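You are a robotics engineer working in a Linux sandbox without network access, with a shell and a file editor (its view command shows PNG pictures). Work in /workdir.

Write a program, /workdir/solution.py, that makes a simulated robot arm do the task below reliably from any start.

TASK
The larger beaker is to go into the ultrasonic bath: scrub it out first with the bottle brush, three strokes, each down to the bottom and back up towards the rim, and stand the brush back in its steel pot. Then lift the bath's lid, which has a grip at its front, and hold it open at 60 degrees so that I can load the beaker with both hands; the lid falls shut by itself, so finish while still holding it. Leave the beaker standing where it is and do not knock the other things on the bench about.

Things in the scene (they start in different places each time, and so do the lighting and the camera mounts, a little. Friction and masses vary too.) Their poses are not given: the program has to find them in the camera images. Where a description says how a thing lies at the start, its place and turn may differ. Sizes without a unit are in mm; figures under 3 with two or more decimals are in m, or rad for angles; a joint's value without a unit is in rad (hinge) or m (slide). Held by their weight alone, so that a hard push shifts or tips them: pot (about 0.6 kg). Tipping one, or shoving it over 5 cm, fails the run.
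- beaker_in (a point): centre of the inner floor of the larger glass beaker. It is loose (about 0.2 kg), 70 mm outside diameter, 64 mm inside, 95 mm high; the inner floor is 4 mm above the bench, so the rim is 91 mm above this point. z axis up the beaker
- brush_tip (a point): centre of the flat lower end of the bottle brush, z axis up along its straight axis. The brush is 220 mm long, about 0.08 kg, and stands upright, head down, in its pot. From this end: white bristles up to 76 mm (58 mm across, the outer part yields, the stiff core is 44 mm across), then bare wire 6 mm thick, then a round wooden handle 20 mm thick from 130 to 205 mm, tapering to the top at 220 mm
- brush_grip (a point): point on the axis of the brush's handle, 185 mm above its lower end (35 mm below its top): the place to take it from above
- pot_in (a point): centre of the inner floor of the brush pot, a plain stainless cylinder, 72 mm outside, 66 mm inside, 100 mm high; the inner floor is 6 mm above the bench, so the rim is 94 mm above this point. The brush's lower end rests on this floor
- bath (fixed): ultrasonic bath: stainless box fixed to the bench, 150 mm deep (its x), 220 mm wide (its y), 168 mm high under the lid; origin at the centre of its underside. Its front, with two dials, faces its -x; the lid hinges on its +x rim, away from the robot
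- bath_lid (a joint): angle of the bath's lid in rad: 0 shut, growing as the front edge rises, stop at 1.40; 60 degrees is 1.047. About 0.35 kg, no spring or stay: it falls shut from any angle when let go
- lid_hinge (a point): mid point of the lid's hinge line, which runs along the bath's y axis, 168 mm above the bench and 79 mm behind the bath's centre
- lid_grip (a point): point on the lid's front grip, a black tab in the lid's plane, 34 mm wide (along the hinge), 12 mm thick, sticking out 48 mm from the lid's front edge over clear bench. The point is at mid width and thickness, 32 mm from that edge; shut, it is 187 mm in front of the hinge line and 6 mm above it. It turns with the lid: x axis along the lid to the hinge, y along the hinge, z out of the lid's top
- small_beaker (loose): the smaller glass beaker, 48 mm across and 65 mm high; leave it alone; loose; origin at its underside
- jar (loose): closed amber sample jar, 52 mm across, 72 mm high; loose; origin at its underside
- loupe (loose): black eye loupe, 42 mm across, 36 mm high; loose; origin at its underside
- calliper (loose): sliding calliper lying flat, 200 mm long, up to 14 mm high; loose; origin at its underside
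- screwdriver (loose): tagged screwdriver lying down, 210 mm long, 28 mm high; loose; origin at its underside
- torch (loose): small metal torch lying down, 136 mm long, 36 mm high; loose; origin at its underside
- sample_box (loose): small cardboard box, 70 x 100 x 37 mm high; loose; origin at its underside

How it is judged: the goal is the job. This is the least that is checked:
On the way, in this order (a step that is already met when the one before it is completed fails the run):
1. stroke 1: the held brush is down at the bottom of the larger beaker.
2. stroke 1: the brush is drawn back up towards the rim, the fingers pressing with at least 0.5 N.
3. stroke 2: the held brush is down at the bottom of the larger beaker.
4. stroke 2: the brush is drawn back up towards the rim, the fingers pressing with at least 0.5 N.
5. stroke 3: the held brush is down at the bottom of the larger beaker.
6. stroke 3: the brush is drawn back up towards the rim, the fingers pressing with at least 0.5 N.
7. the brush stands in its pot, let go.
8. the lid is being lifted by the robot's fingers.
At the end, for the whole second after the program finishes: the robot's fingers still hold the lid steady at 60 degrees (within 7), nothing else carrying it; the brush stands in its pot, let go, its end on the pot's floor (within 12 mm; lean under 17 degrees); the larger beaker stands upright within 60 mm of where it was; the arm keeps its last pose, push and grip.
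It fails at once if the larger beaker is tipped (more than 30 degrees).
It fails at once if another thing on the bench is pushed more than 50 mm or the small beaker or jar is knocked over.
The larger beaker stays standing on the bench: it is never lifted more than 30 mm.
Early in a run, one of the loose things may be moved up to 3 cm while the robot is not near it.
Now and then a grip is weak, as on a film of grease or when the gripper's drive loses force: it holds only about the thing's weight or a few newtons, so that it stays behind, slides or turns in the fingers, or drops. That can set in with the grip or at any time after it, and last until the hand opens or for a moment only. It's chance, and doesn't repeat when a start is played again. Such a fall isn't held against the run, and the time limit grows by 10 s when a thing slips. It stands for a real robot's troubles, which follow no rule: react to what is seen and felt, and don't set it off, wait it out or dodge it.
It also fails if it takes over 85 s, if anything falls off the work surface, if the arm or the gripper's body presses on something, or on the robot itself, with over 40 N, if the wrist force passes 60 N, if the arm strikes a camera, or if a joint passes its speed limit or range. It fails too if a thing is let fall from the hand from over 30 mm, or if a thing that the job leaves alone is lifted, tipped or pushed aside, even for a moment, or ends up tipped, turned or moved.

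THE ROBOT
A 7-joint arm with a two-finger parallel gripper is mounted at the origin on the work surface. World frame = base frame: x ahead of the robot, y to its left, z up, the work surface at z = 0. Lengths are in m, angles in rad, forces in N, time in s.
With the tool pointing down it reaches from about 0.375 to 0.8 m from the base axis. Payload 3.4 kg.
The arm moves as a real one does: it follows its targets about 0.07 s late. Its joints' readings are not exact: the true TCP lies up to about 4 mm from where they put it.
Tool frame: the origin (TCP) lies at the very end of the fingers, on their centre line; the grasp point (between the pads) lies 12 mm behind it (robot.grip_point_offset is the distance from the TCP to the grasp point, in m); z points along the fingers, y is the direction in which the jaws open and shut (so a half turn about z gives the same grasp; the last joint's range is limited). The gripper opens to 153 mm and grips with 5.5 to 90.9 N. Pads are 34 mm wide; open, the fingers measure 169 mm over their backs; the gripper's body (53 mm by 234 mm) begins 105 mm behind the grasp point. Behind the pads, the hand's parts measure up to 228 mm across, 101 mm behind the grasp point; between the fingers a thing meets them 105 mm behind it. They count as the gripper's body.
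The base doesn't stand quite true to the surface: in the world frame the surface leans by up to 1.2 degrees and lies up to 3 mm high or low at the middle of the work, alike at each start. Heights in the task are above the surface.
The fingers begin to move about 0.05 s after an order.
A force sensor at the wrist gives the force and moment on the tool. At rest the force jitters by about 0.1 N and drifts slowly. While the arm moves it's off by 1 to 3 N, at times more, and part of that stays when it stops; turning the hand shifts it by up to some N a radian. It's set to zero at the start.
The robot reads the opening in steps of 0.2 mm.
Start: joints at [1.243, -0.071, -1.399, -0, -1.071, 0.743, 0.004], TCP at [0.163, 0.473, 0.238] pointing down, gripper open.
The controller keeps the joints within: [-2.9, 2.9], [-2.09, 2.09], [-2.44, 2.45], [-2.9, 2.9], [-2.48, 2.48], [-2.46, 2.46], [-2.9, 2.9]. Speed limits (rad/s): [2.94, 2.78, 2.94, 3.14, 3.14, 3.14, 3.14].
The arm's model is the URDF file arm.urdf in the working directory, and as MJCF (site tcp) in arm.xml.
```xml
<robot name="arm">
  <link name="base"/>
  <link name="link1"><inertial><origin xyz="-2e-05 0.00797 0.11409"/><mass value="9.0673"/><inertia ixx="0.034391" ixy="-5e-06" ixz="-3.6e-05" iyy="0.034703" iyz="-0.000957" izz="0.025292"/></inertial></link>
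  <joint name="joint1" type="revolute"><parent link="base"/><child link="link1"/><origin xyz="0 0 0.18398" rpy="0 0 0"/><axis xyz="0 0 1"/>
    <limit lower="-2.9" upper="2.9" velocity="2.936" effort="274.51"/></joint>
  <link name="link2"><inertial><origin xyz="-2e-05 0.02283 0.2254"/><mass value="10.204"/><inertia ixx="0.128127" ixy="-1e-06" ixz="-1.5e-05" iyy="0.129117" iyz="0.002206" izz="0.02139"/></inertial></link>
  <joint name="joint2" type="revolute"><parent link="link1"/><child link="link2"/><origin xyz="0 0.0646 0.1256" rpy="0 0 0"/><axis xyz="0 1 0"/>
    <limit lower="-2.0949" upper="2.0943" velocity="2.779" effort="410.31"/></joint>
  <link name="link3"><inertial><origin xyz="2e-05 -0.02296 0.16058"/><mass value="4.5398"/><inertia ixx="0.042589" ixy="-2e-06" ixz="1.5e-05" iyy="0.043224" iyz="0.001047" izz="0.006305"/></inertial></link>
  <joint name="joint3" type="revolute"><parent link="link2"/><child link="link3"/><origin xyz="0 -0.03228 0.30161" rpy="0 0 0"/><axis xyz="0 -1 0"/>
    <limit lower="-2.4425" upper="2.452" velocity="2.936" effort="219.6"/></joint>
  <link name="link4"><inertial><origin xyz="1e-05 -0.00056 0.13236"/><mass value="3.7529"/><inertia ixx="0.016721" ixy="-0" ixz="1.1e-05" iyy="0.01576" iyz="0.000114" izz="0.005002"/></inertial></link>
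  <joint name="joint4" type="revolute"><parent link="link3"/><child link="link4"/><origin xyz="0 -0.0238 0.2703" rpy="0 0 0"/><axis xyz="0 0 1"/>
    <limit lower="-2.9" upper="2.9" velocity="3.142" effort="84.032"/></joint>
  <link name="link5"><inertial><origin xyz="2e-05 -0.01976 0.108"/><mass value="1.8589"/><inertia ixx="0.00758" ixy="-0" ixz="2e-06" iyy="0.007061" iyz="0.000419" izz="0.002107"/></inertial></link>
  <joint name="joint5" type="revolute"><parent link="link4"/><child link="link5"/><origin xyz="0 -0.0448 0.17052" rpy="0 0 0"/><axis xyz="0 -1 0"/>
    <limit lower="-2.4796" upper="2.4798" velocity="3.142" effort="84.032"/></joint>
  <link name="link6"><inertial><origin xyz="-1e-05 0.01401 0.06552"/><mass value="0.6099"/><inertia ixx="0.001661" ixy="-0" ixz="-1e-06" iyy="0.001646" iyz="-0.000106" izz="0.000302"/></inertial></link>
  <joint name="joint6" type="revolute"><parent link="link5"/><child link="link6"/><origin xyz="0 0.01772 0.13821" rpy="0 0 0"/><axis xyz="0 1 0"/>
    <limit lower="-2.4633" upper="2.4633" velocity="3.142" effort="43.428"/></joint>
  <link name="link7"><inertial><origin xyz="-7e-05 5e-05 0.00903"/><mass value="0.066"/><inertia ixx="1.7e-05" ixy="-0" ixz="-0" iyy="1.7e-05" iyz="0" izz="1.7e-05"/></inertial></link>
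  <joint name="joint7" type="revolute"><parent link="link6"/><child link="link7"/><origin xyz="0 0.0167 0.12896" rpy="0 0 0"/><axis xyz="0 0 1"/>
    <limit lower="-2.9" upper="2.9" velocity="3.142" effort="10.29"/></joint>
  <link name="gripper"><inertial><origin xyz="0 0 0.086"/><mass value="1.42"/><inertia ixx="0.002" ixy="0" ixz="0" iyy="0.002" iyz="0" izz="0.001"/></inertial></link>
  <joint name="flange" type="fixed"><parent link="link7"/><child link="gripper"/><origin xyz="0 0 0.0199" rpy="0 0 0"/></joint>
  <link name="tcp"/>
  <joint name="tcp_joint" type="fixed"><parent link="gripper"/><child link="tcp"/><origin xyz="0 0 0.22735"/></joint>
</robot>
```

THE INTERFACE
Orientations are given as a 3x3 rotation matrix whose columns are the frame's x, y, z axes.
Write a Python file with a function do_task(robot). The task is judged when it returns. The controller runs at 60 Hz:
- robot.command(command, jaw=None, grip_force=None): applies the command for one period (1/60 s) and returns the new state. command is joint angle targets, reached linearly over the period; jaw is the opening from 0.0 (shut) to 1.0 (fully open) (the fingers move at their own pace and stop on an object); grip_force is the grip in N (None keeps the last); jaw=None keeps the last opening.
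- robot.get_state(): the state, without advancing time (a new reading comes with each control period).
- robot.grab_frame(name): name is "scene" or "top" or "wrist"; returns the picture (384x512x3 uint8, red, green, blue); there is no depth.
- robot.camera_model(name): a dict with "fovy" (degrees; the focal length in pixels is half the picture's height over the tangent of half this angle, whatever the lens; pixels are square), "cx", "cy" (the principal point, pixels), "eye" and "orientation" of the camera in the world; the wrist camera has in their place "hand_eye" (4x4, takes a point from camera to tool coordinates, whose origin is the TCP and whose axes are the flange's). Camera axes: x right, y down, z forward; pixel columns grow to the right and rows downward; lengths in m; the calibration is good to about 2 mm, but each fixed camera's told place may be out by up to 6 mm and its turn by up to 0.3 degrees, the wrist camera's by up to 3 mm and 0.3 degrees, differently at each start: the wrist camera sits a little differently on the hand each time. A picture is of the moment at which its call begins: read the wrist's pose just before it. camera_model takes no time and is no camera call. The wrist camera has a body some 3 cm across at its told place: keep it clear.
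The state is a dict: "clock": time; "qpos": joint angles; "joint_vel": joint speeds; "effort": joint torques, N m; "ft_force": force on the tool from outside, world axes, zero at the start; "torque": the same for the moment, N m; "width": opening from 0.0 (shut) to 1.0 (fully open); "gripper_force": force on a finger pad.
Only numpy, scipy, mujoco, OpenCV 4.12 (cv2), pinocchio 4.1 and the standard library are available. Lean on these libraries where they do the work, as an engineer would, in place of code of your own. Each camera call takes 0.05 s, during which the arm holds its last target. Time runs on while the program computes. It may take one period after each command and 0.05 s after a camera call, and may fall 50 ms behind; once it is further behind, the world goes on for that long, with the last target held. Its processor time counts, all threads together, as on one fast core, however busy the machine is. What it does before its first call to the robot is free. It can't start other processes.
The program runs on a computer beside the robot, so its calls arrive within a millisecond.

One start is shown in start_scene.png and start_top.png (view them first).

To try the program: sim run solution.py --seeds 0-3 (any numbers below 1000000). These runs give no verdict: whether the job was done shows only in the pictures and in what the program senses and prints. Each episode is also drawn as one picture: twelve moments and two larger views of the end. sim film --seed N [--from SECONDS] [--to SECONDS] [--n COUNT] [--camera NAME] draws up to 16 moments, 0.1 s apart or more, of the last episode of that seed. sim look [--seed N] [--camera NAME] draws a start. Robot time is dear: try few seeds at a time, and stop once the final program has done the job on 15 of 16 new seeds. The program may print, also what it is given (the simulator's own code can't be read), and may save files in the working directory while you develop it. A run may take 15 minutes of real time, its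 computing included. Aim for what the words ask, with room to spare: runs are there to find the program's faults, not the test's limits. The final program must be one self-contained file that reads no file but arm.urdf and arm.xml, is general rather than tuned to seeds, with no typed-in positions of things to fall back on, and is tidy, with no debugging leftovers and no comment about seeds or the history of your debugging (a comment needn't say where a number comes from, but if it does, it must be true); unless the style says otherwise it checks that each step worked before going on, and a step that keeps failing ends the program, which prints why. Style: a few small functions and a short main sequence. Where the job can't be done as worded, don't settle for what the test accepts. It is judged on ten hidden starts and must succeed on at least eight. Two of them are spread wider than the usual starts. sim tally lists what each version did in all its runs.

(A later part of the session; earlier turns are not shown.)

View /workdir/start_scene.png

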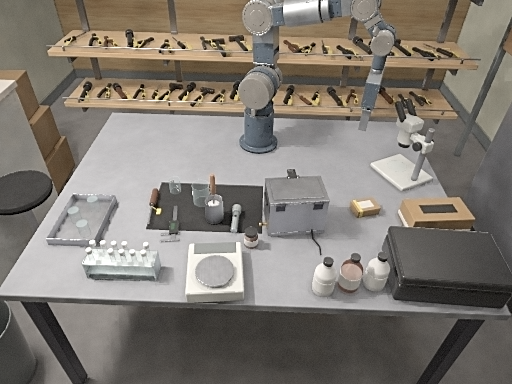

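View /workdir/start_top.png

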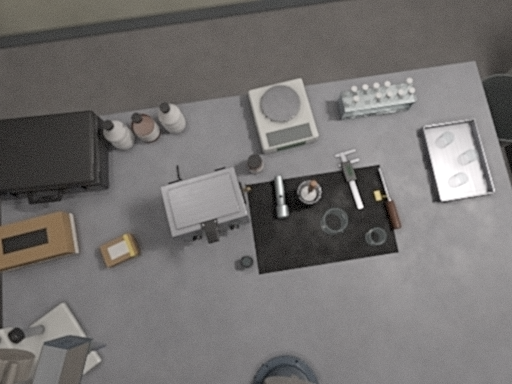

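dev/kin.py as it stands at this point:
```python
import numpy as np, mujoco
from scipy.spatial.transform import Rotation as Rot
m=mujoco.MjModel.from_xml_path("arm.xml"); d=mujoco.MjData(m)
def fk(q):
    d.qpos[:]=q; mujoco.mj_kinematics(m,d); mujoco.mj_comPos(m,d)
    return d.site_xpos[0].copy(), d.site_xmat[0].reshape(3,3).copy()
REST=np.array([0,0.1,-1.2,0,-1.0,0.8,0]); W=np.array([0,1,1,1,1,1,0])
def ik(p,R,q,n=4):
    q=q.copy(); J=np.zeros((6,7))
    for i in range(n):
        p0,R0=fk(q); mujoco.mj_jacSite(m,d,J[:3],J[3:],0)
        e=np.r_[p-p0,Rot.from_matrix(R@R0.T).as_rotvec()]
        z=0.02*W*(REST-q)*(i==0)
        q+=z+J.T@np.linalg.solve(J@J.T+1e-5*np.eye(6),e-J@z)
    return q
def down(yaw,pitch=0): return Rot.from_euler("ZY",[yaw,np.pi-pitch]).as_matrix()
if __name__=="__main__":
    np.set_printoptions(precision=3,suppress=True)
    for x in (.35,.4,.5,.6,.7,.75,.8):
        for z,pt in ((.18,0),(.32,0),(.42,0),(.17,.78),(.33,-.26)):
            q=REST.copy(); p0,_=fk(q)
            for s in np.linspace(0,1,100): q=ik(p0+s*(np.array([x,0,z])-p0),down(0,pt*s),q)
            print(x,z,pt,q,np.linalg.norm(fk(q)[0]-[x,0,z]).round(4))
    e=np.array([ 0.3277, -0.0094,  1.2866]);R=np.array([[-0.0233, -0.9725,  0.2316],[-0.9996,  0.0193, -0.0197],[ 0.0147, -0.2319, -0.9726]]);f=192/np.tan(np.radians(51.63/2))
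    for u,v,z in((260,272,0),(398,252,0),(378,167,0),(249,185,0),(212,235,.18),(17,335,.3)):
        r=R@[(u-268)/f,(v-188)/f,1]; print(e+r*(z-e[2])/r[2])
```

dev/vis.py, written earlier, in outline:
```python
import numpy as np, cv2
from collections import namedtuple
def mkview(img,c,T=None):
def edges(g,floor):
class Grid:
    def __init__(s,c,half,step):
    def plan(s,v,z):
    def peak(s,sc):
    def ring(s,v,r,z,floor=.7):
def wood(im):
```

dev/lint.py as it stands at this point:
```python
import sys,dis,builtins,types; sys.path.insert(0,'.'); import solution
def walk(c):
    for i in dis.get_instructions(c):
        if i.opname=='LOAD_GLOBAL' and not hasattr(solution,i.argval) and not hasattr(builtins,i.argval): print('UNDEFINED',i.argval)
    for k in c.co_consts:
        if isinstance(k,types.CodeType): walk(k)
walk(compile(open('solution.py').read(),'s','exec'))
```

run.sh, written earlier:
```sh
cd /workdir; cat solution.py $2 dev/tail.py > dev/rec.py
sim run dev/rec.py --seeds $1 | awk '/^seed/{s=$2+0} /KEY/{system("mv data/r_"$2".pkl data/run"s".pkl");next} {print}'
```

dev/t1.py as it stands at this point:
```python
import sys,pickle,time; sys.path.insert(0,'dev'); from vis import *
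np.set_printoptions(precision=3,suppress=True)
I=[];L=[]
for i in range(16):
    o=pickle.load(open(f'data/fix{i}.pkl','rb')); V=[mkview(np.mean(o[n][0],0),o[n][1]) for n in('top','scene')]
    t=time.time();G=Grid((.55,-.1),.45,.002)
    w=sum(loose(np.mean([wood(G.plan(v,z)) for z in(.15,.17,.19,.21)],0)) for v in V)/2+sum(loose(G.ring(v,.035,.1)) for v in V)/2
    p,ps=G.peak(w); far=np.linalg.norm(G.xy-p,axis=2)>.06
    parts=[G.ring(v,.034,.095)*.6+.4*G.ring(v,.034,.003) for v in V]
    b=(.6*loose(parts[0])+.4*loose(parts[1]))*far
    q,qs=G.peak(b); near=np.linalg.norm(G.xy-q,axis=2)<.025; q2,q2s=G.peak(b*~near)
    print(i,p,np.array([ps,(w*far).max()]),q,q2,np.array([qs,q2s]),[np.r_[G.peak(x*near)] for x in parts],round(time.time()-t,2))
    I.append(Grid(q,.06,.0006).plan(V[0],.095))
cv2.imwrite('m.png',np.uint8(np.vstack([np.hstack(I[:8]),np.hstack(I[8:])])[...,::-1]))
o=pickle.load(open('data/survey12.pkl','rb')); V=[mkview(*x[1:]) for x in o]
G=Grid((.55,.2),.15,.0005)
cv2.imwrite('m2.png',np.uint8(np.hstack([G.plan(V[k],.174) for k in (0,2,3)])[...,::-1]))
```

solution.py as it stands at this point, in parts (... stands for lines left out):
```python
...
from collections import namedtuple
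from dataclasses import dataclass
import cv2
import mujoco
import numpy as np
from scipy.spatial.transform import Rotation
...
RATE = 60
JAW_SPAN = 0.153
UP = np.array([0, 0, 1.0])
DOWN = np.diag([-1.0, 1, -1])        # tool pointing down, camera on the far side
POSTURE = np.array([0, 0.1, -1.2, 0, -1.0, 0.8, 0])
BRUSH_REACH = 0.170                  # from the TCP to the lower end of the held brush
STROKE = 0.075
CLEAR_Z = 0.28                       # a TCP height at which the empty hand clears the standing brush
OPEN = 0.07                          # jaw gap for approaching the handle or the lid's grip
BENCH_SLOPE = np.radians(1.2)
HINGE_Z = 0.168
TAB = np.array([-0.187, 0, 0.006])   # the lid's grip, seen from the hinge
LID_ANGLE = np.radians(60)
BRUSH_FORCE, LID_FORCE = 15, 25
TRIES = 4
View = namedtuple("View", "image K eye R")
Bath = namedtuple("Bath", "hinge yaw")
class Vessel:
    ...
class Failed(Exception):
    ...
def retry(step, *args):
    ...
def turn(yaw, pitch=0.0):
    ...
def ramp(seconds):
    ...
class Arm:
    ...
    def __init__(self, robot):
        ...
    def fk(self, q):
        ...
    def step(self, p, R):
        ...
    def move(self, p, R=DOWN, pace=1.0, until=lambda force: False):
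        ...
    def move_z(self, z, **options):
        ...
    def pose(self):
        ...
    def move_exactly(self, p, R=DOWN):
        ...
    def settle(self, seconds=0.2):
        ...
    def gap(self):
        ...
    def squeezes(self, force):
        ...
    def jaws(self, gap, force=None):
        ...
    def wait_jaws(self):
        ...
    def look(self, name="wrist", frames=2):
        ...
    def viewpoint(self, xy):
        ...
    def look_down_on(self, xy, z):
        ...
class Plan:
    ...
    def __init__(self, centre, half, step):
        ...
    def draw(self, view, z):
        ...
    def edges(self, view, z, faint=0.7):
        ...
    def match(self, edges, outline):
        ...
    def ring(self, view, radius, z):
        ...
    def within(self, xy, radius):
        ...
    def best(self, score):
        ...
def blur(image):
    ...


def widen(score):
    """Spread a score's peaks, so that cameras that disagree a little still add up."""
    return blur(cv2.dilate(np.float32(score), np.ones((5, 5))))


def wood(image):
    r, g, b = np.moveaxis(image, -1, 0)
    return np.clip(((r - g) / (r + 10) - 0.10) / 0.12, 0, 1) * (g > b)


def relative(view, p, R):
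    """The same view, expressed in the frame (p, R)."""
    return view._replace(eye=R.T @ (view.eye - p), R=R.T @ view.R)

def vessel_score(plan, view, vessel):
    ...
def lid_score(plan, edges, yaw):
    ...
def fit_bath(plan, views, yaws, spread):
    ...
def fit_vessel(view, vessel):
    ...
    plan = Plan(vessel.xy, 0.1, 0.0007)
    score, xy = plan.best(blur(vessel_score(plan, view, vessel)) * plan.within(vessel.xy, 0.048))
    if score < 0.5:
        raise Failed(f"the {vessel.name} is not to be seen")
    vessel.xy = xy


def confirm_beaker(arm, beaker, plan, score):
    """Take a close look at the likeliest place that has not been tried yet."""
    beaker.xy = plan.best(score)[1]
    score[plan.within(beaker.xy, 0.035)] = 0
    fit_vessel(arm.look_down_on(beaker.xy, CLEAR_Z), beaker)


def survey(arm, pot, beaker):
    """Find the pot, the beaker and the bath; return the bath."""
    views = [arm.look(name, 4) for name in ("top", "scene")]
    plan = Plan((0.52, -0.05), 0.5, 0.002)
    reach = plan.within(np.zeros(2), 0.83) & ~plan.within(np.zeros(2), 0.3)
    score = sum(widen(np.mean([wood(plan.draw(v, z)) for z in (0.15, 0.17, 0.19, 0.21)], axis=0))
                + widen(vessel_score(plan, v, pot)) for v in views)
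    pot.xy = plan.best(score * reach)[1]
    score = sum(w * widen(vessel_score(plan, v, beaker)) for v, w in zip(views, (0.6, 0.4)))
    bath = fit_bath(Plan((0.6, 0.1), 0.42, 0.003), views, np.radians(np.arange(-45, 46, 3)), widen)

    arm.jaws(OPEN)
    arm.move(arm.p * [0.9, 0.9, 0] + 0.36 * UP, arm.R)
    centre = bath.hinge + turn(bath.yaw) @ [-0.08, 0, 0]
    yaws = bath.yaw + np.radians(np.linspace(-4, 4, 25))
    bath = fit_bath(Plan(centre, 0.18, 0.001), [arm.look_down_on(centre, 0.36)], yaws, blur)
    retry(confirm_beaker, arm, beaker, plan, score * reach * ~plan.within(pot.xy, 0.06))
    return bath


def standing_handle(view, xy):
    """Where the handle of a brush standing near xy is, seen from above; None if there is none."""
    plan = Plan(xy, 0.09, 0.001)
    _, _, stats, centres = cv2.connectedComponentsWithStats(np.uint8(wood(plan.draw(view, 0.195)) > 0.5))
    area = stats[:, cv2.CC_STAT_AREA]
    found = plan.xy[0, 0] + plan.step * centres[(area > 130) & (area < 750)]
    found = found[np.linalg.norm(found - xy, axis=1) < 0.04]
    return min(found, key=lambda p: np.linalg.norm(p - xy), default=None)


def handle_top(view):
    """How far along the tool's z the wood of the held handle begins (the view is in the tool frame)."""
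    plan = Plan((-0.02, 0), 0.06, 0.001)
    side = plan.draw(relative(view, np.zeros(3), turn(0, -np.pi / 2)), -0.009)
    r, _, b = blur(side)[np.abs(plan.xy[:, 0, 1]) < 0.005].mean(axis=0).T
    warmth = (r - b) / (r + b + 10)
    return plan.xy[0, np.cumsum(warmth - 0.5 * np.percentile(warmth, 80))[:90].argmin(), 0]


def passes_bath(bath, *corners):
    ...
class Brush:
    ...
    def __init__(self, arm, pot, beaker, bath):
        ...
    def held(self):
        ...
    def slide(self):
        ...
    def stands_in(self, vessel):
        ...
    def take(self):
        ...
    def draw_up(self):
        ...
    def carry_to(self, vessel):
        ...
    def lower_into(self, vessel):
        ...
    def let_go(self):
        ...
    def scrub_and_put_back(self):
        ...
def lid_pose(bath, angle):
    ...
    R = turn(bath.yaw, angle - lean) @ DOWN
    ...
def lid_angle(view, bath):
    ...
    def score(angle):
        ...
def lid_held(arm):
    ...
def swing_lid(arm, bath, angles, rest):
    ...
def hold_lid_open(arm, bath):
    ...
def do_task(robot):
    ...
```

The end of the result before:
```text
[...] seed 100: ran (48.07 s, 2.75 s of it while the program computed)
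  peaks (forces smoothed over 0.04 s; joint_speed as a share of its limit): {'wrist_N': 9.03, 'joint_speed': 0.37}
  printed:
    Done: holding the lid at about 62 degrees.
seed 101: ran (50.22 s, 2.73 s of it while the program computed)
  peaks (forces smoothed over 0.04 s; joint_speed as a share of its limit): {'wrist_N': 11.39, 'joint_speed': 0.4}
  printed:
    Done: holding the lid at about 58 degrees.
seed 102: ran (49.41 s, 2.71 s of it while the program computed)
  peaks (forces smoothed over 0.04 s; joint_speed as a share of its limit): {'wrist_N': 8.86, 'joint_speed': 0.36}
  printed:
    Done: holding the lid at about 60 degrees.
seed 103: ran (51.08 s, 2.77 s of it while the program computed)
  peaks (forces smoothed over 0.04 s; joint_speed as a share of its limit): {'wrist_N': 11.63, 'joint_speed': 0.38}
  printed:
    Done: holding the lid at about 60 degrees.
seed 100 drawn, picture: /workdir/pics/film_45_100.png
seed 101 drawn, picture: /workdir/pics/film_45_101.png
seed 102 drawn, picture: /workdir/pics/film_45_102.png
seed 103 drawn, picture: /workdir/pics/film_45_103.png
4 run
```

```bash
cd /workdir; sim run solution.py --seeds 104-109 | grep -v drawn
cat > dev/ends.py <<'E'
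import sys,glob,cv2,numpy as np,os
I=[]
for s in range(int(sys.argv[1]),int(sys.argv[2])+1):
    a=cv2.imread(max(glob.glob(f'pics/film_*_{s}.png'),key=os.path.getmtime))
    t=[cv2.resize(a[225*(k//4)+70:225*(k//4)+160,300*(k%4)+60:300*(k%4)+240],(300,150),interpolation=cv2.INTER_CUBIC) for k in (0,5,11)]
    b=np.vstack([np.hstack(t),cv2.resize(a[675:],(900,338))[:290]]); cv2.putText(b,str(s),(5,20),0,.7,(0,0,255),2); I.append(b)
cv2.imwrite('m.png',np.vstack([np.hstack(I[i:i+2]) for i in range(0,len(I),2)]))
E
python dev/ends.py 100 107
```

View /workdir/m.png

```text
seed 104: ran (50.53 s, 2.67 s of it while the program computed)
  peaks (forces smoothed over 0.04 s; joint_speed as a share of its limit): {'wrist_N': 9.76, 'joint_speed': 0.39}
  printed:
    Done: holding the lid at about 58 degrees.
seed 105: ran (29.53 s, 2.5 s of it while the program computed)
  peaks (forces smoothed over 0.04 s; joint_speed as a share of its limit): {'wrist_N': 1.13, 'joint_speed': 0.34}
  printed:
    Trying again: the larger beaker is not to be seen.
    Trying again: the brush is neither in its pot nor in the beaker.
    Trying again: the brush is neither in its pot nor in the beaker.
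    Trying again: the brush is neither in its pot nor in the beaker.
    Stopped: the brush is neither in its pot nor in the beaker.
seed 106: ran (50.54 s, 2.73 s of it while the program computed)
  peaks (forces smoothed over 0.04 s; joint_speed as a share of its limit): {'wrist_N': 8.88, 'joint_speed': 0.42}
  printed:
    Done: holding the lid at about 60 degrees.
seed 107: ran (49.04 s, 2.69 s of it while the program computed)
  peaks (forces smoothed over 0.04 s; joint_speed as a share of its limit): {'wrist_N': 9.05, 'joint_speed': 0.39}
  printed:
    Done: holding the lid at about 58 degrees.
seed 108: ran (51.16 s, 2.71 s of it while the program computed)
  peaks (forces smoothed over 0.04 s; joint_speed as a share of its limit): {'wrist_N': 10.02, 'joint_speed': 0.49}
  printed:
    Done: holding the lid at about 58 degrees.
seed 109: ran (51.89 s, 2.79 s of it while the program computed)
  peaks (forces smoothed over 0.04 s; joint_speed as a share of its limit): {'wrist_N': 11.53, 'joint_speed': 0.4}
  printed:
    Trying again: the larger beaker is not to be seen.
    Done: holding the lid at about 58 degrees.
6 run
```

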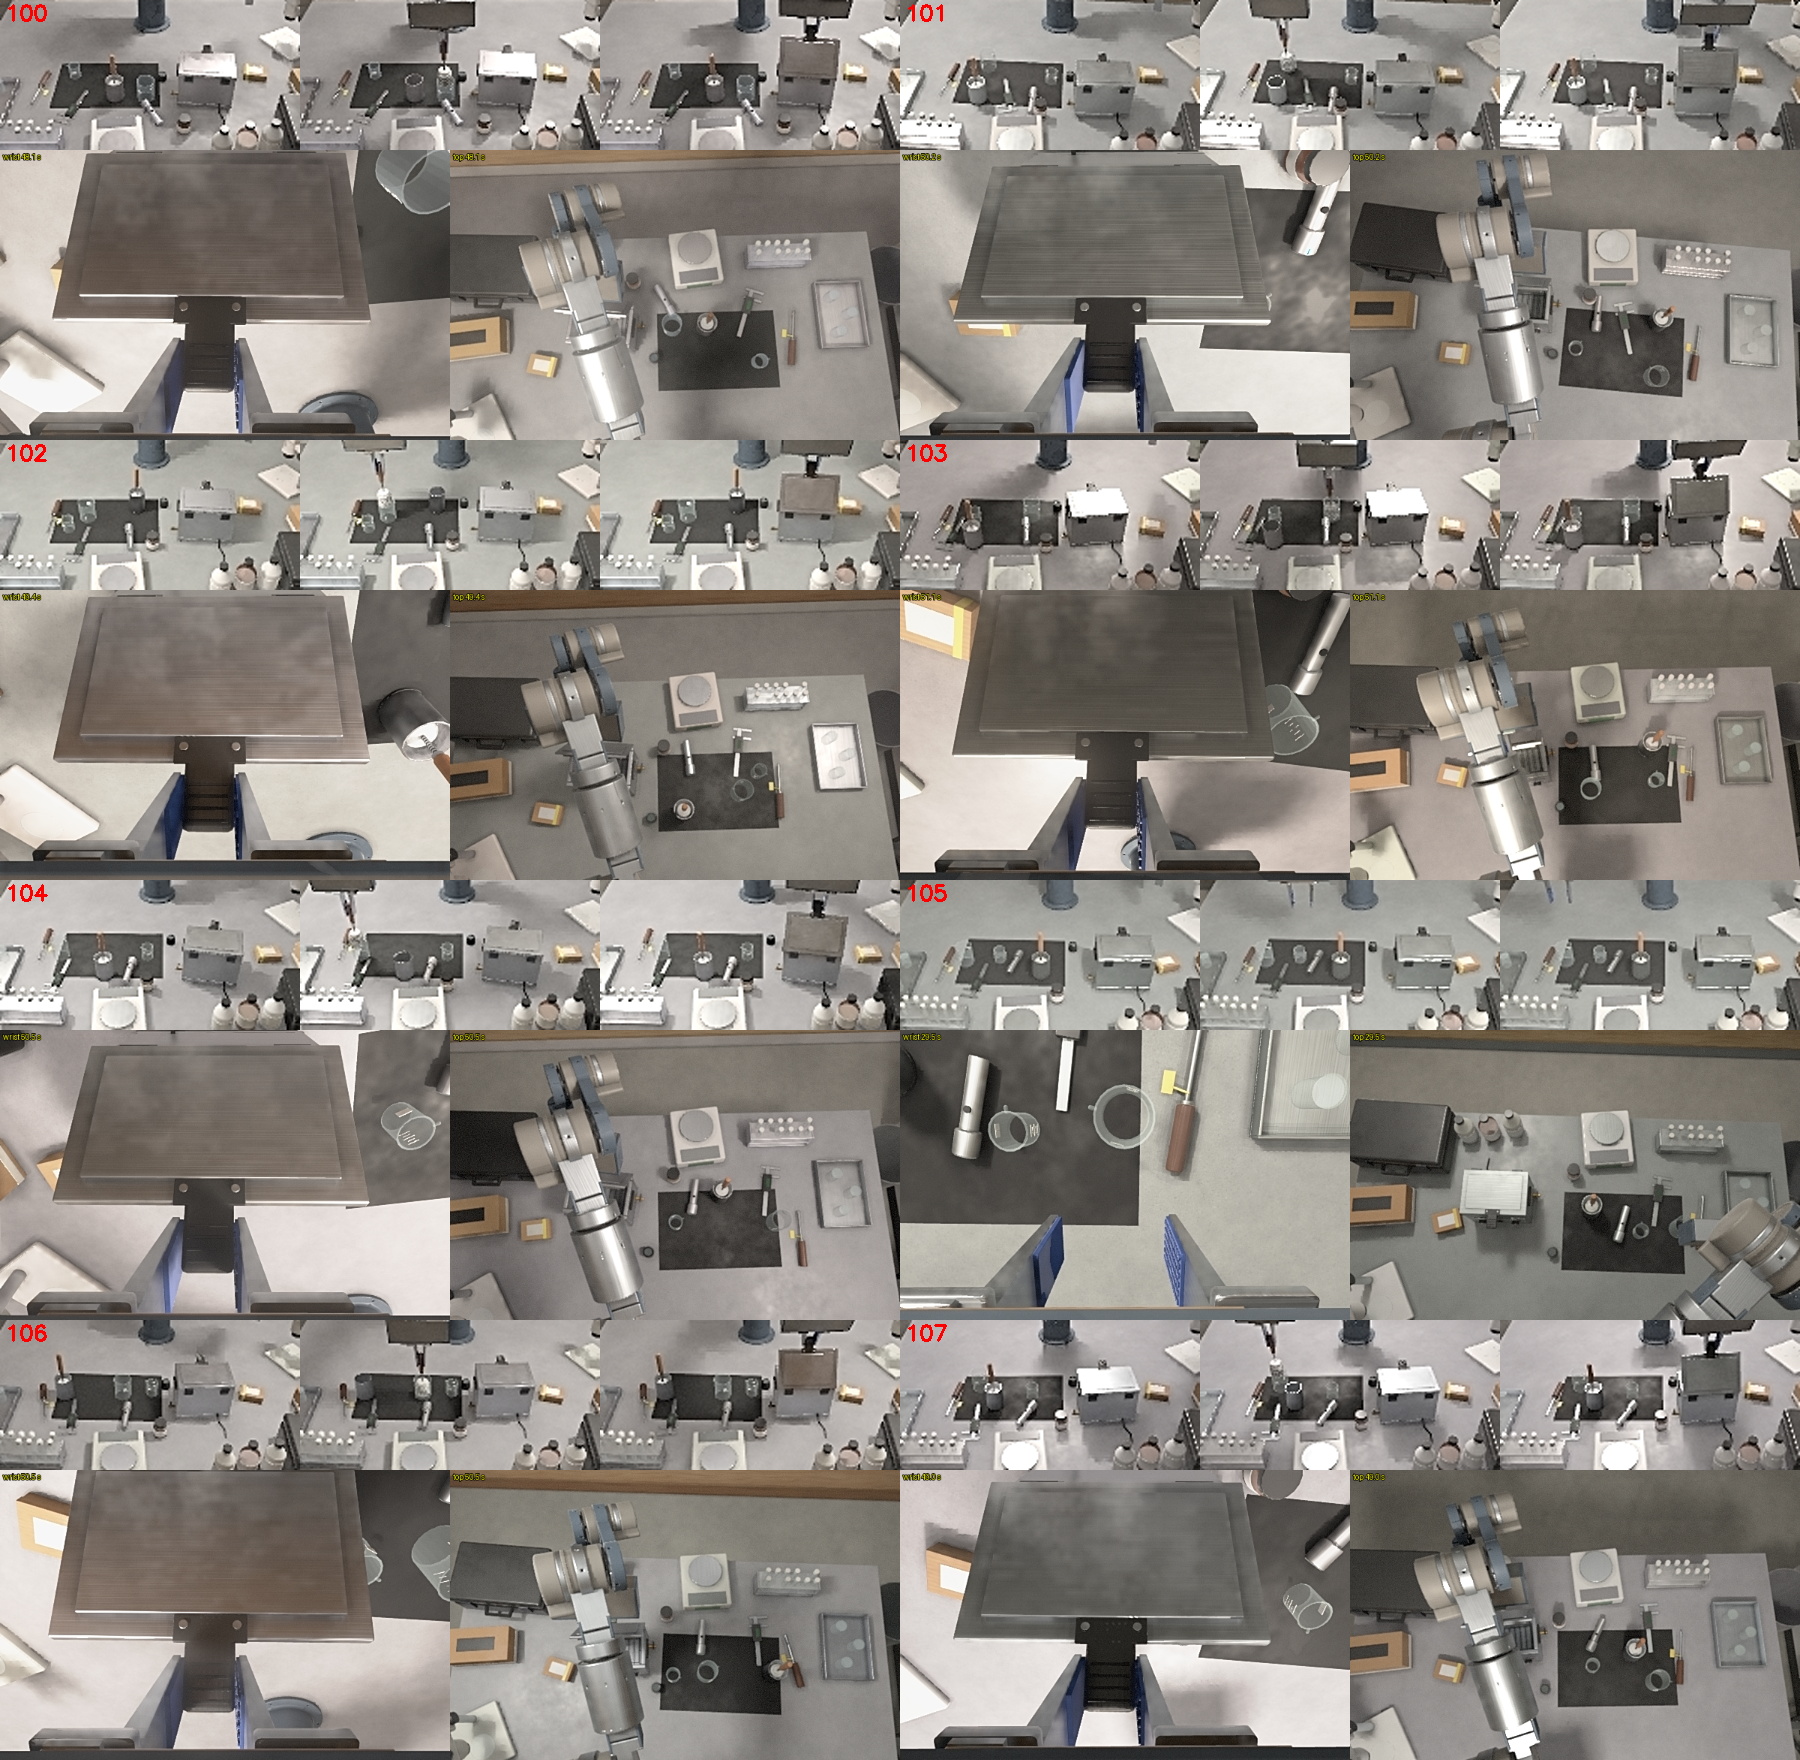

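```bash
cd /workdir; printf '\nTRIES = 2\n' > dev/two.py; bash dev/run.sh 105 dev/two.py
cat > dev/t5.py <<'E'
import sys,pickle,cv2,numpy as np
sys.path[:0]=['dev','.']; from kin import fk; from vis import mkview
from solution import *
I=[];pot=Vessel("p",.035,.006,.1,False)
for sd in (0,1,2,3,4,5,6,7,8,9,10,11,12,15,105):
    S,F,C=pickle.load(open(f'data/run{sd}.pkl','rb'))
    n,s,im=F[14 if sd==105 else 12]; im=np.float32(im); wb=np.median(((im+1)/(im[...,1:2]+1))[::8,::8],axis=(0,1)); v=mkview(im/wb,C[n],fk(s['qpos']))
    d=Plan(v.eye,.05,.0005).draw(v,.195); h=standing_handle(v,v.eye[:2])
    c=cv2.GaussianBlur(d,(0,0),5)[70:130,70:130].reshape(-1,3); print(sd,wb.round(2),c[(c[:,0]-c[:,2]).argmax()].round(),h)
    I.append(np.vstack([d[...,::-1],np.dstack([wood(d)*255]*3)]))
I.append(I[0]*0);cv2.imwrite('m.png',np.uint8(np.vstack([np.hstack(I[:8]),np.hstack(I[8:])]).clip(0,255)))
E
python dev/t5.py
```

View /workdir/m.png

```text
seed 105: ran (20.29 s, 2.29 s of it while the program computed)
  peaks (forces smoothed over 0.04 s; joint_speed as a share of its limit): {'wrist_N': 1.13, 'joint_speed': 0.34}
  printed:
    Trying again: the larger beaker is not to be seen.
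    Trying again: the brush is neither in its pot nor in the beaker.
    Stopped: the brush is neither in its pot nor in the beaker.
seed 105 drawn, picture: /workdir/pics/film_52_105.png
1 run
0 [1.02 1.   0.95] [191. 143. 117.] [ 0.43526768 -0.39668613]
1 [1.07 1.   0.97] [203. 160. 134.] [ 0.40410675 -0.25190379]
2 [1.05 1.   0.95] [224. 187. 148.] None
3 [1.04 1.   0.98] [177. 139. 113.] [ 0.44139297 -0.24443122]
4 [1.05 1.   0.96] [219. 178. 147.] [ 0.55599586 -0.11764336]
5 [1.05 1.   0.95] [212. 173. 143.] [ 0.55652817 -0.20349768]
6 [1.05 1.   0.95] [191. 145. 113.] [ 0.503393   -0.06367054]
7 [1.04 1.   0.96] [205. 163. 136.] [ 0.50716994 -0.24020361]
8 [1.03 1.   0.96] [166. 128. 105.] [ 0.44106801 -0.08867577]
9 [1.06 1.   0.94] [141. 112.  93.] [ 0.58927544 -0.0006208 ]
10 [1.04 1.   0.95] [215. 167. 135.] [ 0.58146684 -0.24313204]
11 [1.03 1.   0.94] [127.  95.  76.] [ 0.40569989 -0.26467136]
12 [1.01 1.   0.96] [198. 150. 123.] [0.47603915 0.00558095]
15 [1.02 1.   0.94] [199. 153. 130.] [ 0.45498879 -0.0896674 ]
105 [1.02 1.   0.95] [234. 201. 164.] None
```

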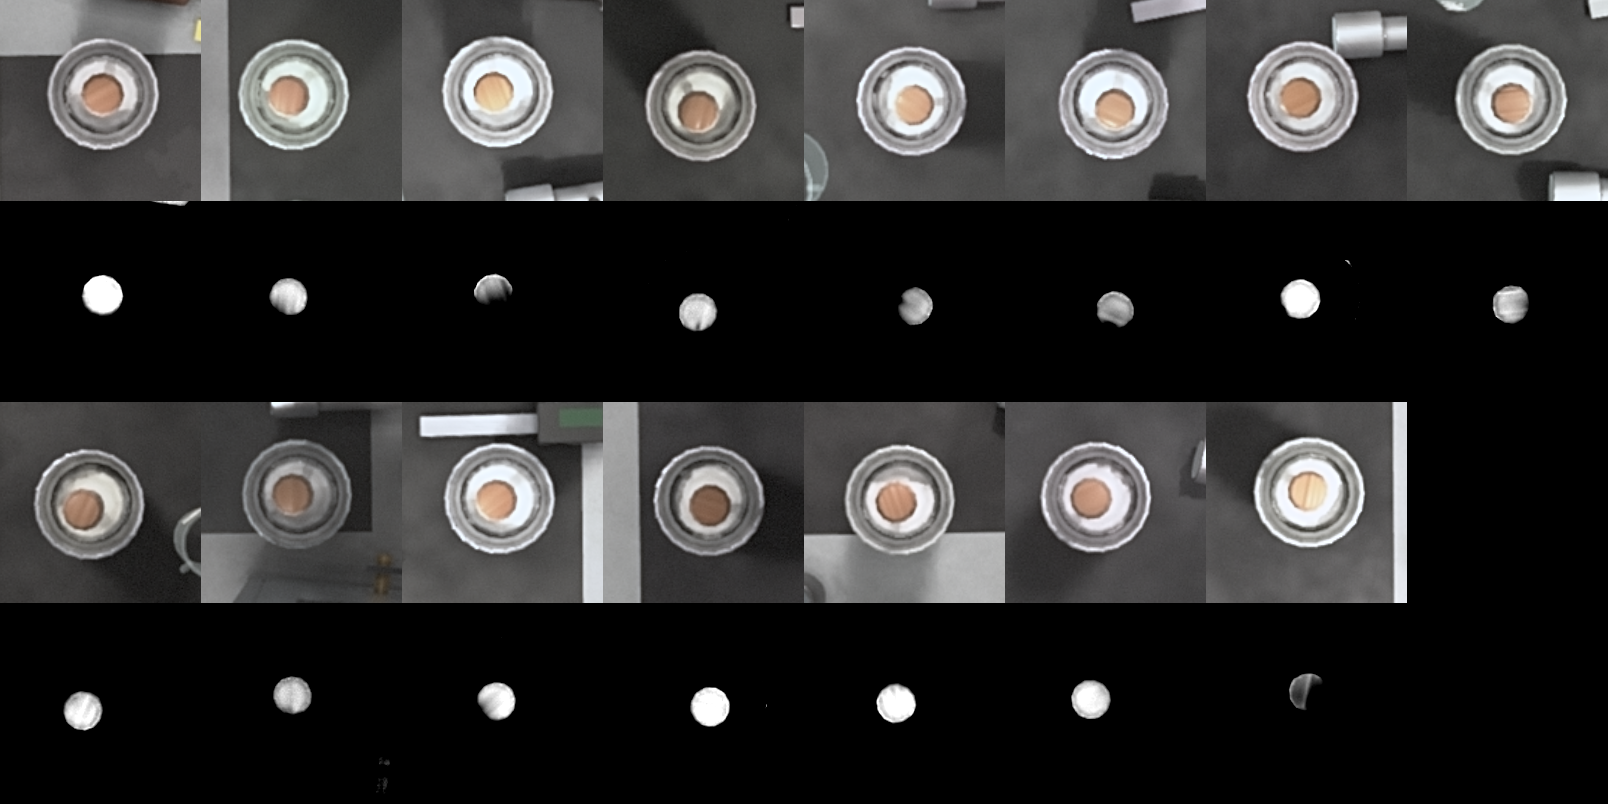

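```bash
cd /workdir; python - <<'E'
s=open('solution.py').read()
def rep(a,b):
    global s
    assert a in s,a
    s=s.replace(a,b)
rep('''def wood(image):
    r, g, b = np.moveaxis(image, -1, 0)
    return np.clip(((r - g) / (r + 10) - 0.10) / 0.12, 0, 1) * (g > b)
''','''def warmth(image):
    """Red against blue: about 0 for steel, glass and bristles, 0.2 for the wooden handle."""
    r, b = image[..., 0], image[..., 2]
    return (r - b) / (r + b + 20)


def wood(image):
    return warmth(blur(image)) > 0.075
''')
rep("np.uint8(wood(plan.draw(view, 0.195)) > 0.5)","np.uint8(wood(plan.draw(view, 0.195)))")
rep('''    r, _, b = blur(side)[np.abs(plan.xy[:, 0, 1]) < 0.005].mean(axis=0).T
    warmth = (r - b) / (r + b + 10)
    return plan.xy[0, np.cumsum(warmth - 0.5 * np.percentile(warmth, 80))[:90].argmin(), 0]''','''    profile = warmth(blur(side)[np.abs(plan.xy[:, 0, 1]) < 0.005].mean(axis=0))
    return plan.xy[0, np.cumsum(profile - 0.5 * np.percentile(profile, 80))[:90].argmin(), 0]''')
open('solution.py','w').write(s)
E
cat > dev/t6.py <<'E'
import sys,pickle,cv2,numpy as np,os
sys.path[:0]=['dev','.']; from kin import fk; from vis import mkview
from solution import *
np.set_printoptions(precision=2,suppress=True,linewidth=200)
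def mk(im,c,T=None,g=1):
    im=np.float32(im*np.float32(g)).clip(0,255); return mkview(im/np.median(((im+1)/(im[...,1:2]+1))[::8,::8],axis=(0,1)),c,T)
pot=Vessel("p",.035,.006,.1,False);bk=Vessel("b",.034,.004,.095,True)
for sd in (*range(16),105):
    h=t=''
    if os.path.exists(f'data/run{sd}.pkl'):
        S,F,C=pickle.load(open(f'data/run{sd}.pkl','rb')); n,s,im=F[14 if sd==105 else 12]
        h=[standing_handle(v:=mk(im,C[n],fk(s['qpos']),g),v.eye[:2]) for g in(1,.3,1.2)]; h=[None if x is None else round(float(np.linalg.norm(x-h[0])*1e3),1) for x in h]
        t=[handle_top(mk(im,C[n],(np.zeros(3),np.eye(3)))) for n,s,im in F if n=='wrist' and .11<s['width']<.14]; t=np.array([min(t),max(t)])*1e3 if t else ''
        V=[mk(np.mean([f[2] for f in F[k:k+4]],0),C[F[k][0]]) for k in(0,4)]
    else:
        o=pickle.load(open(f'data/fix{sd}.pkl','rb')); V=[mk(np.mean(o[n][0],0),o[n][1]) for n in('top','scene')]
    plan=Plan((.52,-.05),.5,.002); reach=plan.within(np.zeros(2),.83)&~plan.within(np.zeros(2),.3)
    sc=reach*sum(widen(np.mean([wood(plan.draw(v,z)) for z in(.15,.17,.19,.21)],0))+widen(vessel_score(plan,v,pot)) for v in V); a,p=plan.best(sc); a2=(sc*~plan.within(p,.04)).max()
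    sc=sum(w*widen(vessel_score(plan,v,bk)) for v,w in zip(V,(.6,.4)))*reach*~plan.within(p,.06); o=[]
    for i in range(5):
        b,xy=plan.best(sc); sc[plan.within(xy,.035)]=0; o.append(b)
    print(sd,'handle',h,'top',t,'pot',p,np.array([a,a2]),'beaker',np.array(o))
E
python dev/lint.py; python dev/t6.py
```

```text
0 handle [0.0, 0.1, 0.1] top [-56. -54.] pot [ 0.43 -0.39] [2.99 1.7 ] beaker [0.71 0.49 0.46 0.33 0.32]
1 handle [0.0, 0.1, 0.4] top [-52. -50.] pot [ 0.41 -0.25] [3.31 1.54] beaker [0.81 0.53 0.43 0.38 0.31]
2 handle [0.0, 0.1, 1.1] top [-49. -47.] pot [ 0.56 -0.21] [3.52 1.57] beaker [0.81 0.48 0.39 0.34 0.33]
3 handle [0.0, 0.1, 0.2] top [-51. -51.] pot [ 0.45 -0.25] [3.57 1.62] beaker [0.8  0.47 0.4  0.38 0.32]
4 handle [0.0, 0.1, 0.6] top [-50. -50.] pot [ 0.55 -0.12] [3.69 1.62] beaker [0.69 0.45 0.42 0.39 0.36]
5 handle [0.0, 0.1, 0.7] top [-52. -52.] pot [ 0.55 -0.21] [3.6 1.8] beaker [0.74 0.43 0.31 0.31 0.29]
6 handle [0.0, 0.0, 0.1] top [-55. -50.] pot [ 0.51 -0.06] [3.23 1.69] beaker [0.84 0.44 0.39 0.34 0.3 ]
7 handle [0.0, 0.0, 0.4] top [-52. -46.] pot [ 0.51 -0.24] [3.54 1.77] beaker [0.85 0.41 0.36 0.32 0.32]
8 handle [0.0, 0.1, 0.1] top [-48. -48.] pot [ 0.45 -0.09] [3.48 1.59] beaker [0.56 0.51 0.41 0.33 0.33]
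9 handle [0.0, 0.1, 0.0] top [-48. -47.] pot [0.59 0.  ] [3.49 1.54] beaker [0.71 0.44 0.42 0.33 0.3 ]
10 handle [0.0, 0.1, 0.6] top [-54. -51.] pot [ 0.58 -0.24] [3.6 1.6] beaker [0.83 0.49 0.37 0.37 0.34]
11 handle [0.0, 0.1, 0.1] top [-54. -51.] pot [ 0.4  -0.27] [3.56 1.79] beaker [0.76 0.47 0.34 0.34 0.32]
12 handle [0.0, 0.1, 0.3] top [-47. -46.] pot [0.49 0.  ] [3.29 1.57] beaker [0.64 0.42 0.42 0.39 0.33]
13 handle  top  pot [ 0.56 -0.14] [3.64 1.65] beaker [0.72 0.51 0.3  0.29 0.28]
14 handle  top  pot [ 0.41 -0.12] [3.6  1.71] beaker [0.78 0.37 0.33 0.32 0.31]
15 handle [0.0, 0.1, 0.1] top [-46. -43.] pot [ 0.46 -0.09] [3.46 1.54] beaker [0.59 0.41 0.33 0.29 0.28]
105 handle [0.0, 0.2, 2.4] top  pot [ 0.58 -0.07] [3.53 1.61] beaker [0.47 0.4  0.36 0.35 0.33]
```

```bash
cd /workdir; python - <<'E'
s=open('solution.py').read()
a,b=s.index('def confirm_beaker'),s.index('def survey')
s=s[:a]+'''def confirm_beaker(arm, beaker, plan, score):
    """Look closely at the likeliest untried place, and note in `score` what that view shows elsewhere."""
    beaker.xy = plan.best(score)[1]
    score[plan.within(beaker.xy, 0.035)] = 0
    view = arm.look_down_on(beaker.xy, SURVEY_Z)
    np.maximum(score, vessel_score(plan, view, beaker), out=score, where=score != 0)
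    fit_vessel(view, beaker)


'''+s[b:]
s=s.replace("0.36 * UP","SURVEY_Z * UP").replace("centre, 0.36)","centre, SURVEY_Z)").replace("CLEAR_Z = 0.28 ","SURVEY_Z = 0.36\nCLEAR_Z = 0.28 ")
open('solution.py','w').write(s)
E
python dev/lint.py; cat > dev/t7.py <<'E'
exec(open('dev/t6.py').read().split('for sd in')[0])
S,F,C=pickle.load(open('data/run105.pkl','rb'))
V=[mk(F[k][2],C['wrist'],fk(F[k][1]['qpos'])) for k in(8,10,12,14)]+[mk(*x[1:]) for x in pickle.load(open('data/survey12.pkl','rb'))[2:]]
plan=Plan((.52,-.05),.5,.002)
for v in V:
    sc=vessel_score(plan,v,bk);o=[]
    for i in range(3):
        b,xy=plan.best(sc); sc[plan.within(xy,.035)]=0; o.append(np.r_[b,xy])
    print(v.eye,*o)
E
python dev/t7.py; sim run solution.py --seeds 105;  sim run solution.py --seeds 200-203 | grep -v drawn
```

```text
[0.59 0.27 0.57] [0.44 0.47 0.31] [ 0.41  0.58 -0.07] [0.39 0.47 0.16]
[ 0.5  -0.24  0.49] [ 0.66  0.52 -0.41] [ 0.63  0.5  -0.26] [ 0.35  0.6  -0.16]
[ 0.53 -0.4   0.49] [ 0.85  0.52 -0.41] [ 0.48  0.51 -0.27] [ 0.33  0.49 -0.23]
[ 0.58 -0.07  0.49] [ 0.93  0.58 -0.07] [ 0.48  0.51 -0.24] [ 0.37  0.52 -0.12]
[0.5  0.14 0.57] [ 0.72  0.47 -0.  ] [0.54 0.47 0.1 ] [0.46 0.4  0.1 ]
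[ 0.58 -0.06  0.59] [0.61 0.47 0.  ] [ 0.49  0.66 -0.29] [ 0.43  0.58 -0.07]
[ 0.58 -0.23  0.59] [ 0.59  0.66 -0.29] [ 0.57  0.47 -0.36] [0.55 0.48 0.  ]
[ 0.58 -0.4   0.59] [ 0.48  0.66 -0.28] [ 0.48  0.47 -0.34] [ 0.3   0.61 -0.4 ]
seed 105: ran (56.38 s, 2.8 s of it while the program computed)
  peaks (forces smoothed over 0.04 s; joint_speed as a share of its limit): {'wrist_N': 11.08, 'joint_speed': 0.38}
  printed:
    Trying again: the larger beaker is not to be seen.
    Done: holding the lid at about 58 degrees.
seed 105 drawn, picture: /workdir/pics/film_53_105.png
1 run
seed 200: ran (49.42 s, 2.78 s of it while the program computed)
  peaks (forces smoothed over 0.04 s; joint_speed as a share of its limit): {'wrist_N': 10.68, 'joint_speed': 0.42}
  printed:
    Done: holding the lid at about 58 degrees.
seed 201: ran (50.93 s, 2.72 s of it while the program computed)
  peaks (forces smoothed over 0.04 s; joint_speed as a share of its limit): {'wrist_N': 10.78, 'joint_speed': 0.41}
  printed:
    Done: holding the lid at about 60 degrees.
seed 202: ran (48.33 s, 2.69 s of it while the program computed)
  peaks (forces smoothed over 0.04 s; joint_speed as a share of its limit): {'wrist_N': 17.54, 'joint_speed': 0.41}
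  printed:
    Done: holding the lid at about 58 degrees.
seed 203: ran (52.49 s, 2.91 s of it while the program computed)
  peaks (forces smoothed over 0.04 s; joint_speed as a share of its limit): {'wrist_N': 8.1, 'joint_speed': 0.47}
  printed:
    Trying again: the larger beaker is not to be seen.
    Trying again: the larger beaker is not to be seen.
    Done: holding the lid at about 58 degrees.
4 run
```

```bash
cd /workdir; printf '\ndef _stop(*a): raise Failed("survey only")\nBrush = _stop\n' > dev/surv.py; bash dev/run.sh 203 dev/surv.py;  bash dev/run.sh 109 dev/surv.py
cat > dev/t7.py <<'E'
exec(open('dev/t6.py').read().split('for sd in')[0])
I=[]
def tops(plan,sc,n):
    o=[]
    for i in range(n):
        b,xy=plan.best(sc); sc[plan.within(xy,.035)]=0; o.append(np.r_[b,xy])
    return o
for sd in (203,109,105,12,8,15):
  S,F,C=pickle.load(open(f'data/run{sd}.pkl','rb'))
  X=[mk(np.mean([f[2] for f in F[k:k+4]],0),C[F[k][0]]) for k in(0,4)]
  plan=Plan((.52,-.05),.5,.002);print(sd,*tops(plan,sum(w*widen(vessel_score(plan,v,bk)) for v,w in zip(X,(.6,.4)))*plan.within(np.zeros(2),.83)*~plan.within(np.zeros(2),.3),6))
  V=[mk(F[k][2],C['wrist'],fk(F[k][1]['qpos'])) for k in(8,10,12,14) if k<len(F)] if sd>100 else [mk(*x[1:]) for x in pickle.load(open('data/survey12.pkl','rb'))[2:]] if sd==12 else []
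  if sd==203: I=[v.image for v in X+V]
  for v in V:
    P=Plan(v.eye,.35,.0007); print('   ',v.eye,*tops(P,blur(vessel_score(P,v,bk)),4))
cv2.imwrite('m.png',np.uint8(np.vstack([np.hstack(I[:3]),np.hstack(I[3:6])]).clip(0,255))[...,::-1])
E
python dev/t7.py
```

View /workdir/m.png

```text
seed 203: ran (12.57 s, 2.58 s of it while the program computed)
  peaks (forces smoothed over 0.04 s; joint_speed as a share of its limit): {'wrist_N': 1.1, 'joint_speed': 0.3}
  printed:
    Trying again: the larger beaker is not to be seen.
    Trying again: the larger beaker is not to be seen.
    Stopped: survey only.
seed 203 drawn, picture: /workdir/pics/film_58_203.png
1 run
seed 109: ran (11.49 s, 2.31 s of it while the program computed)
  peaks (forces smoothed over 0.04 s; joint_speed as a share of its limit): {'wrist_N': 1.1, 'joint_speed': 0.35}
  printed:
    Trying again: the larger beaker is not to be seen.
    Stopped: survey only.
seed 109 drawn, picture: /workdir/pics/film_59_109.png
1 run
203 [ 0.64  0.47 -0.29] [0.49 0.47 0.07] [ 0.46  0.65 -0.27] [ 0.43  0.5  -0.03] [ 0.38  0.71 -0.02] [0.34 0.53 0.06]
    [0.6  0.21 0.57] [0.32 0.32 0.37] [0.28 0.49 0.4 ] [0.27 0.5  0.23] [ 0.27  0.5  -0.01]
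    [0.47 0.07 0.57] [0.38 0.48 0.06] [ 0.35  0.5  -0.05] [ 0.27  0.23 -0.1 ] [0.25 0.49 0.39]
    [ 0.49 -0.05  0.57] [ 0.49  0.46 -0.29] [0.44 0.48 0.06] [ 0.33  0.5  -0.03] [0.26 0.51 0.29]
    [ 0.65 -0.27  0.57] [ 0.83  0.65 -0.28] [ 0.51  0.46 -0.29] [ 0.36  0.62 -0.37] [ 0.34  0.7  -0.05]
109 [ 0.53  0.57 -0.19] [0.49 0.42 0.06] [ 0.45  0.52 -0.43] [ 0.42  0.69 -0.01] [ 0.39  0.45 -0.2 ] [ 0.32  0.6  -0.01]
    [0.59 0.25 0.57] [0.31 0.54 0.45] [0.27 0.54 0.14] [0.27 0.71 0.25] [0.27 0.6  0.41]
    [0.42 0.06 0.57] [0.41 0.43 0.06] [ 0.3   0.45 -0.17] [ 0.27  0.18 -0.12] [ 0.24  0.14 -0.07]
    [ 0.52 -0.43  0.57] [ 0.85  0.53 -0.42] [ 0.45  0.58 -0.19] [ 0.4   0.53 -0.65] [ 0.33  0.53 -0.75]
105 [ 0.53  0.58 -0.07] [ 0.47  0.5  -0.24] [ 0.4   0.53 -0.4 ] [0.36 0.4  0.06] [ 0.35  0.7  -0.01] [ 0.33  0.59 -0.37]
    [0.59 0.27 0.57] [0.36 0.47 0.31] [ 0.35  0.58 -0.08] [0.33 0.51 0.45] [0.27 0.72 0.28]
    [ 0.5  -0.24  0.49] [ 0.78  0.52 -0.41] [ 0.42  0.51 -0.25] [0.29 0.41 0.06] [ 0.28  0.58 -0.08]
    [ 0.53 -0.4   0.49] [ 0.88  0.52 -0.41] [ 0.32  0.51 -0.27] [ 0.25  0.3  -0.45] [ 0.25  0.56 -0.23]
    [ 0.58 -0.07  0.49] [ 0.93  0.58 -0.08] [ 0.34  0.51 -0.24] [ 0.28  0.52 -0.12] [ 0.26  0.58 -0.15]
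12 [0.7  0.49 0.  ] [ 0.64  0.66 -0.28] [0.42 0.39 0.08] [ 0.42  0.59 -0.01] [ 0.39  0.48 -0.35] [0.33 0.62 0.34]
    [0.5  0.14 0.57] [ 0.67  0.47 -0.  ] [0.39 0.46 0.1 ] [0.37 0.39 0.1 ] [0.31 0.41 0.02]
    [ 0.58 -0.06  0.59] [0.61 0.48 0.  ] [ 0.54  0.66 -0.29] [ 0.29  0.61 -0.02] [0.29 0.34 0.22]
    [ 0.58 -0.23  0.59] [ 0.68  0.66 -0.29] [0.56 0.48 0.01] [ 0.35  0.47 -0.36] [0.31 0.44 0.05]
    [ 0.58 -0.4   0.59] [ 0.5   0.66 -0.28] [ 0.39  0.54 -0.64] [ 0.35  0.47 -0.34] [ 0.31  0.54 -0.68]
8 [ 0.68  0.45 -0.1 ] [ 0.56  0.36 -0.36] [ 0.51  0.53 -0.06] [ 0.41  0.69 -0.01] [ 0.33  0.4  -0.03] [ 0.33  0.61 -0.01]
15 [ 0.7   0.46 -0.09] [0.59 0.6  0.03] [ 0.41  0.41 -0.04] [ 0.33  0.5  -0.35] [ 0.29  0.69 -0.35] [ 0.28  0.6  -0.15]
```

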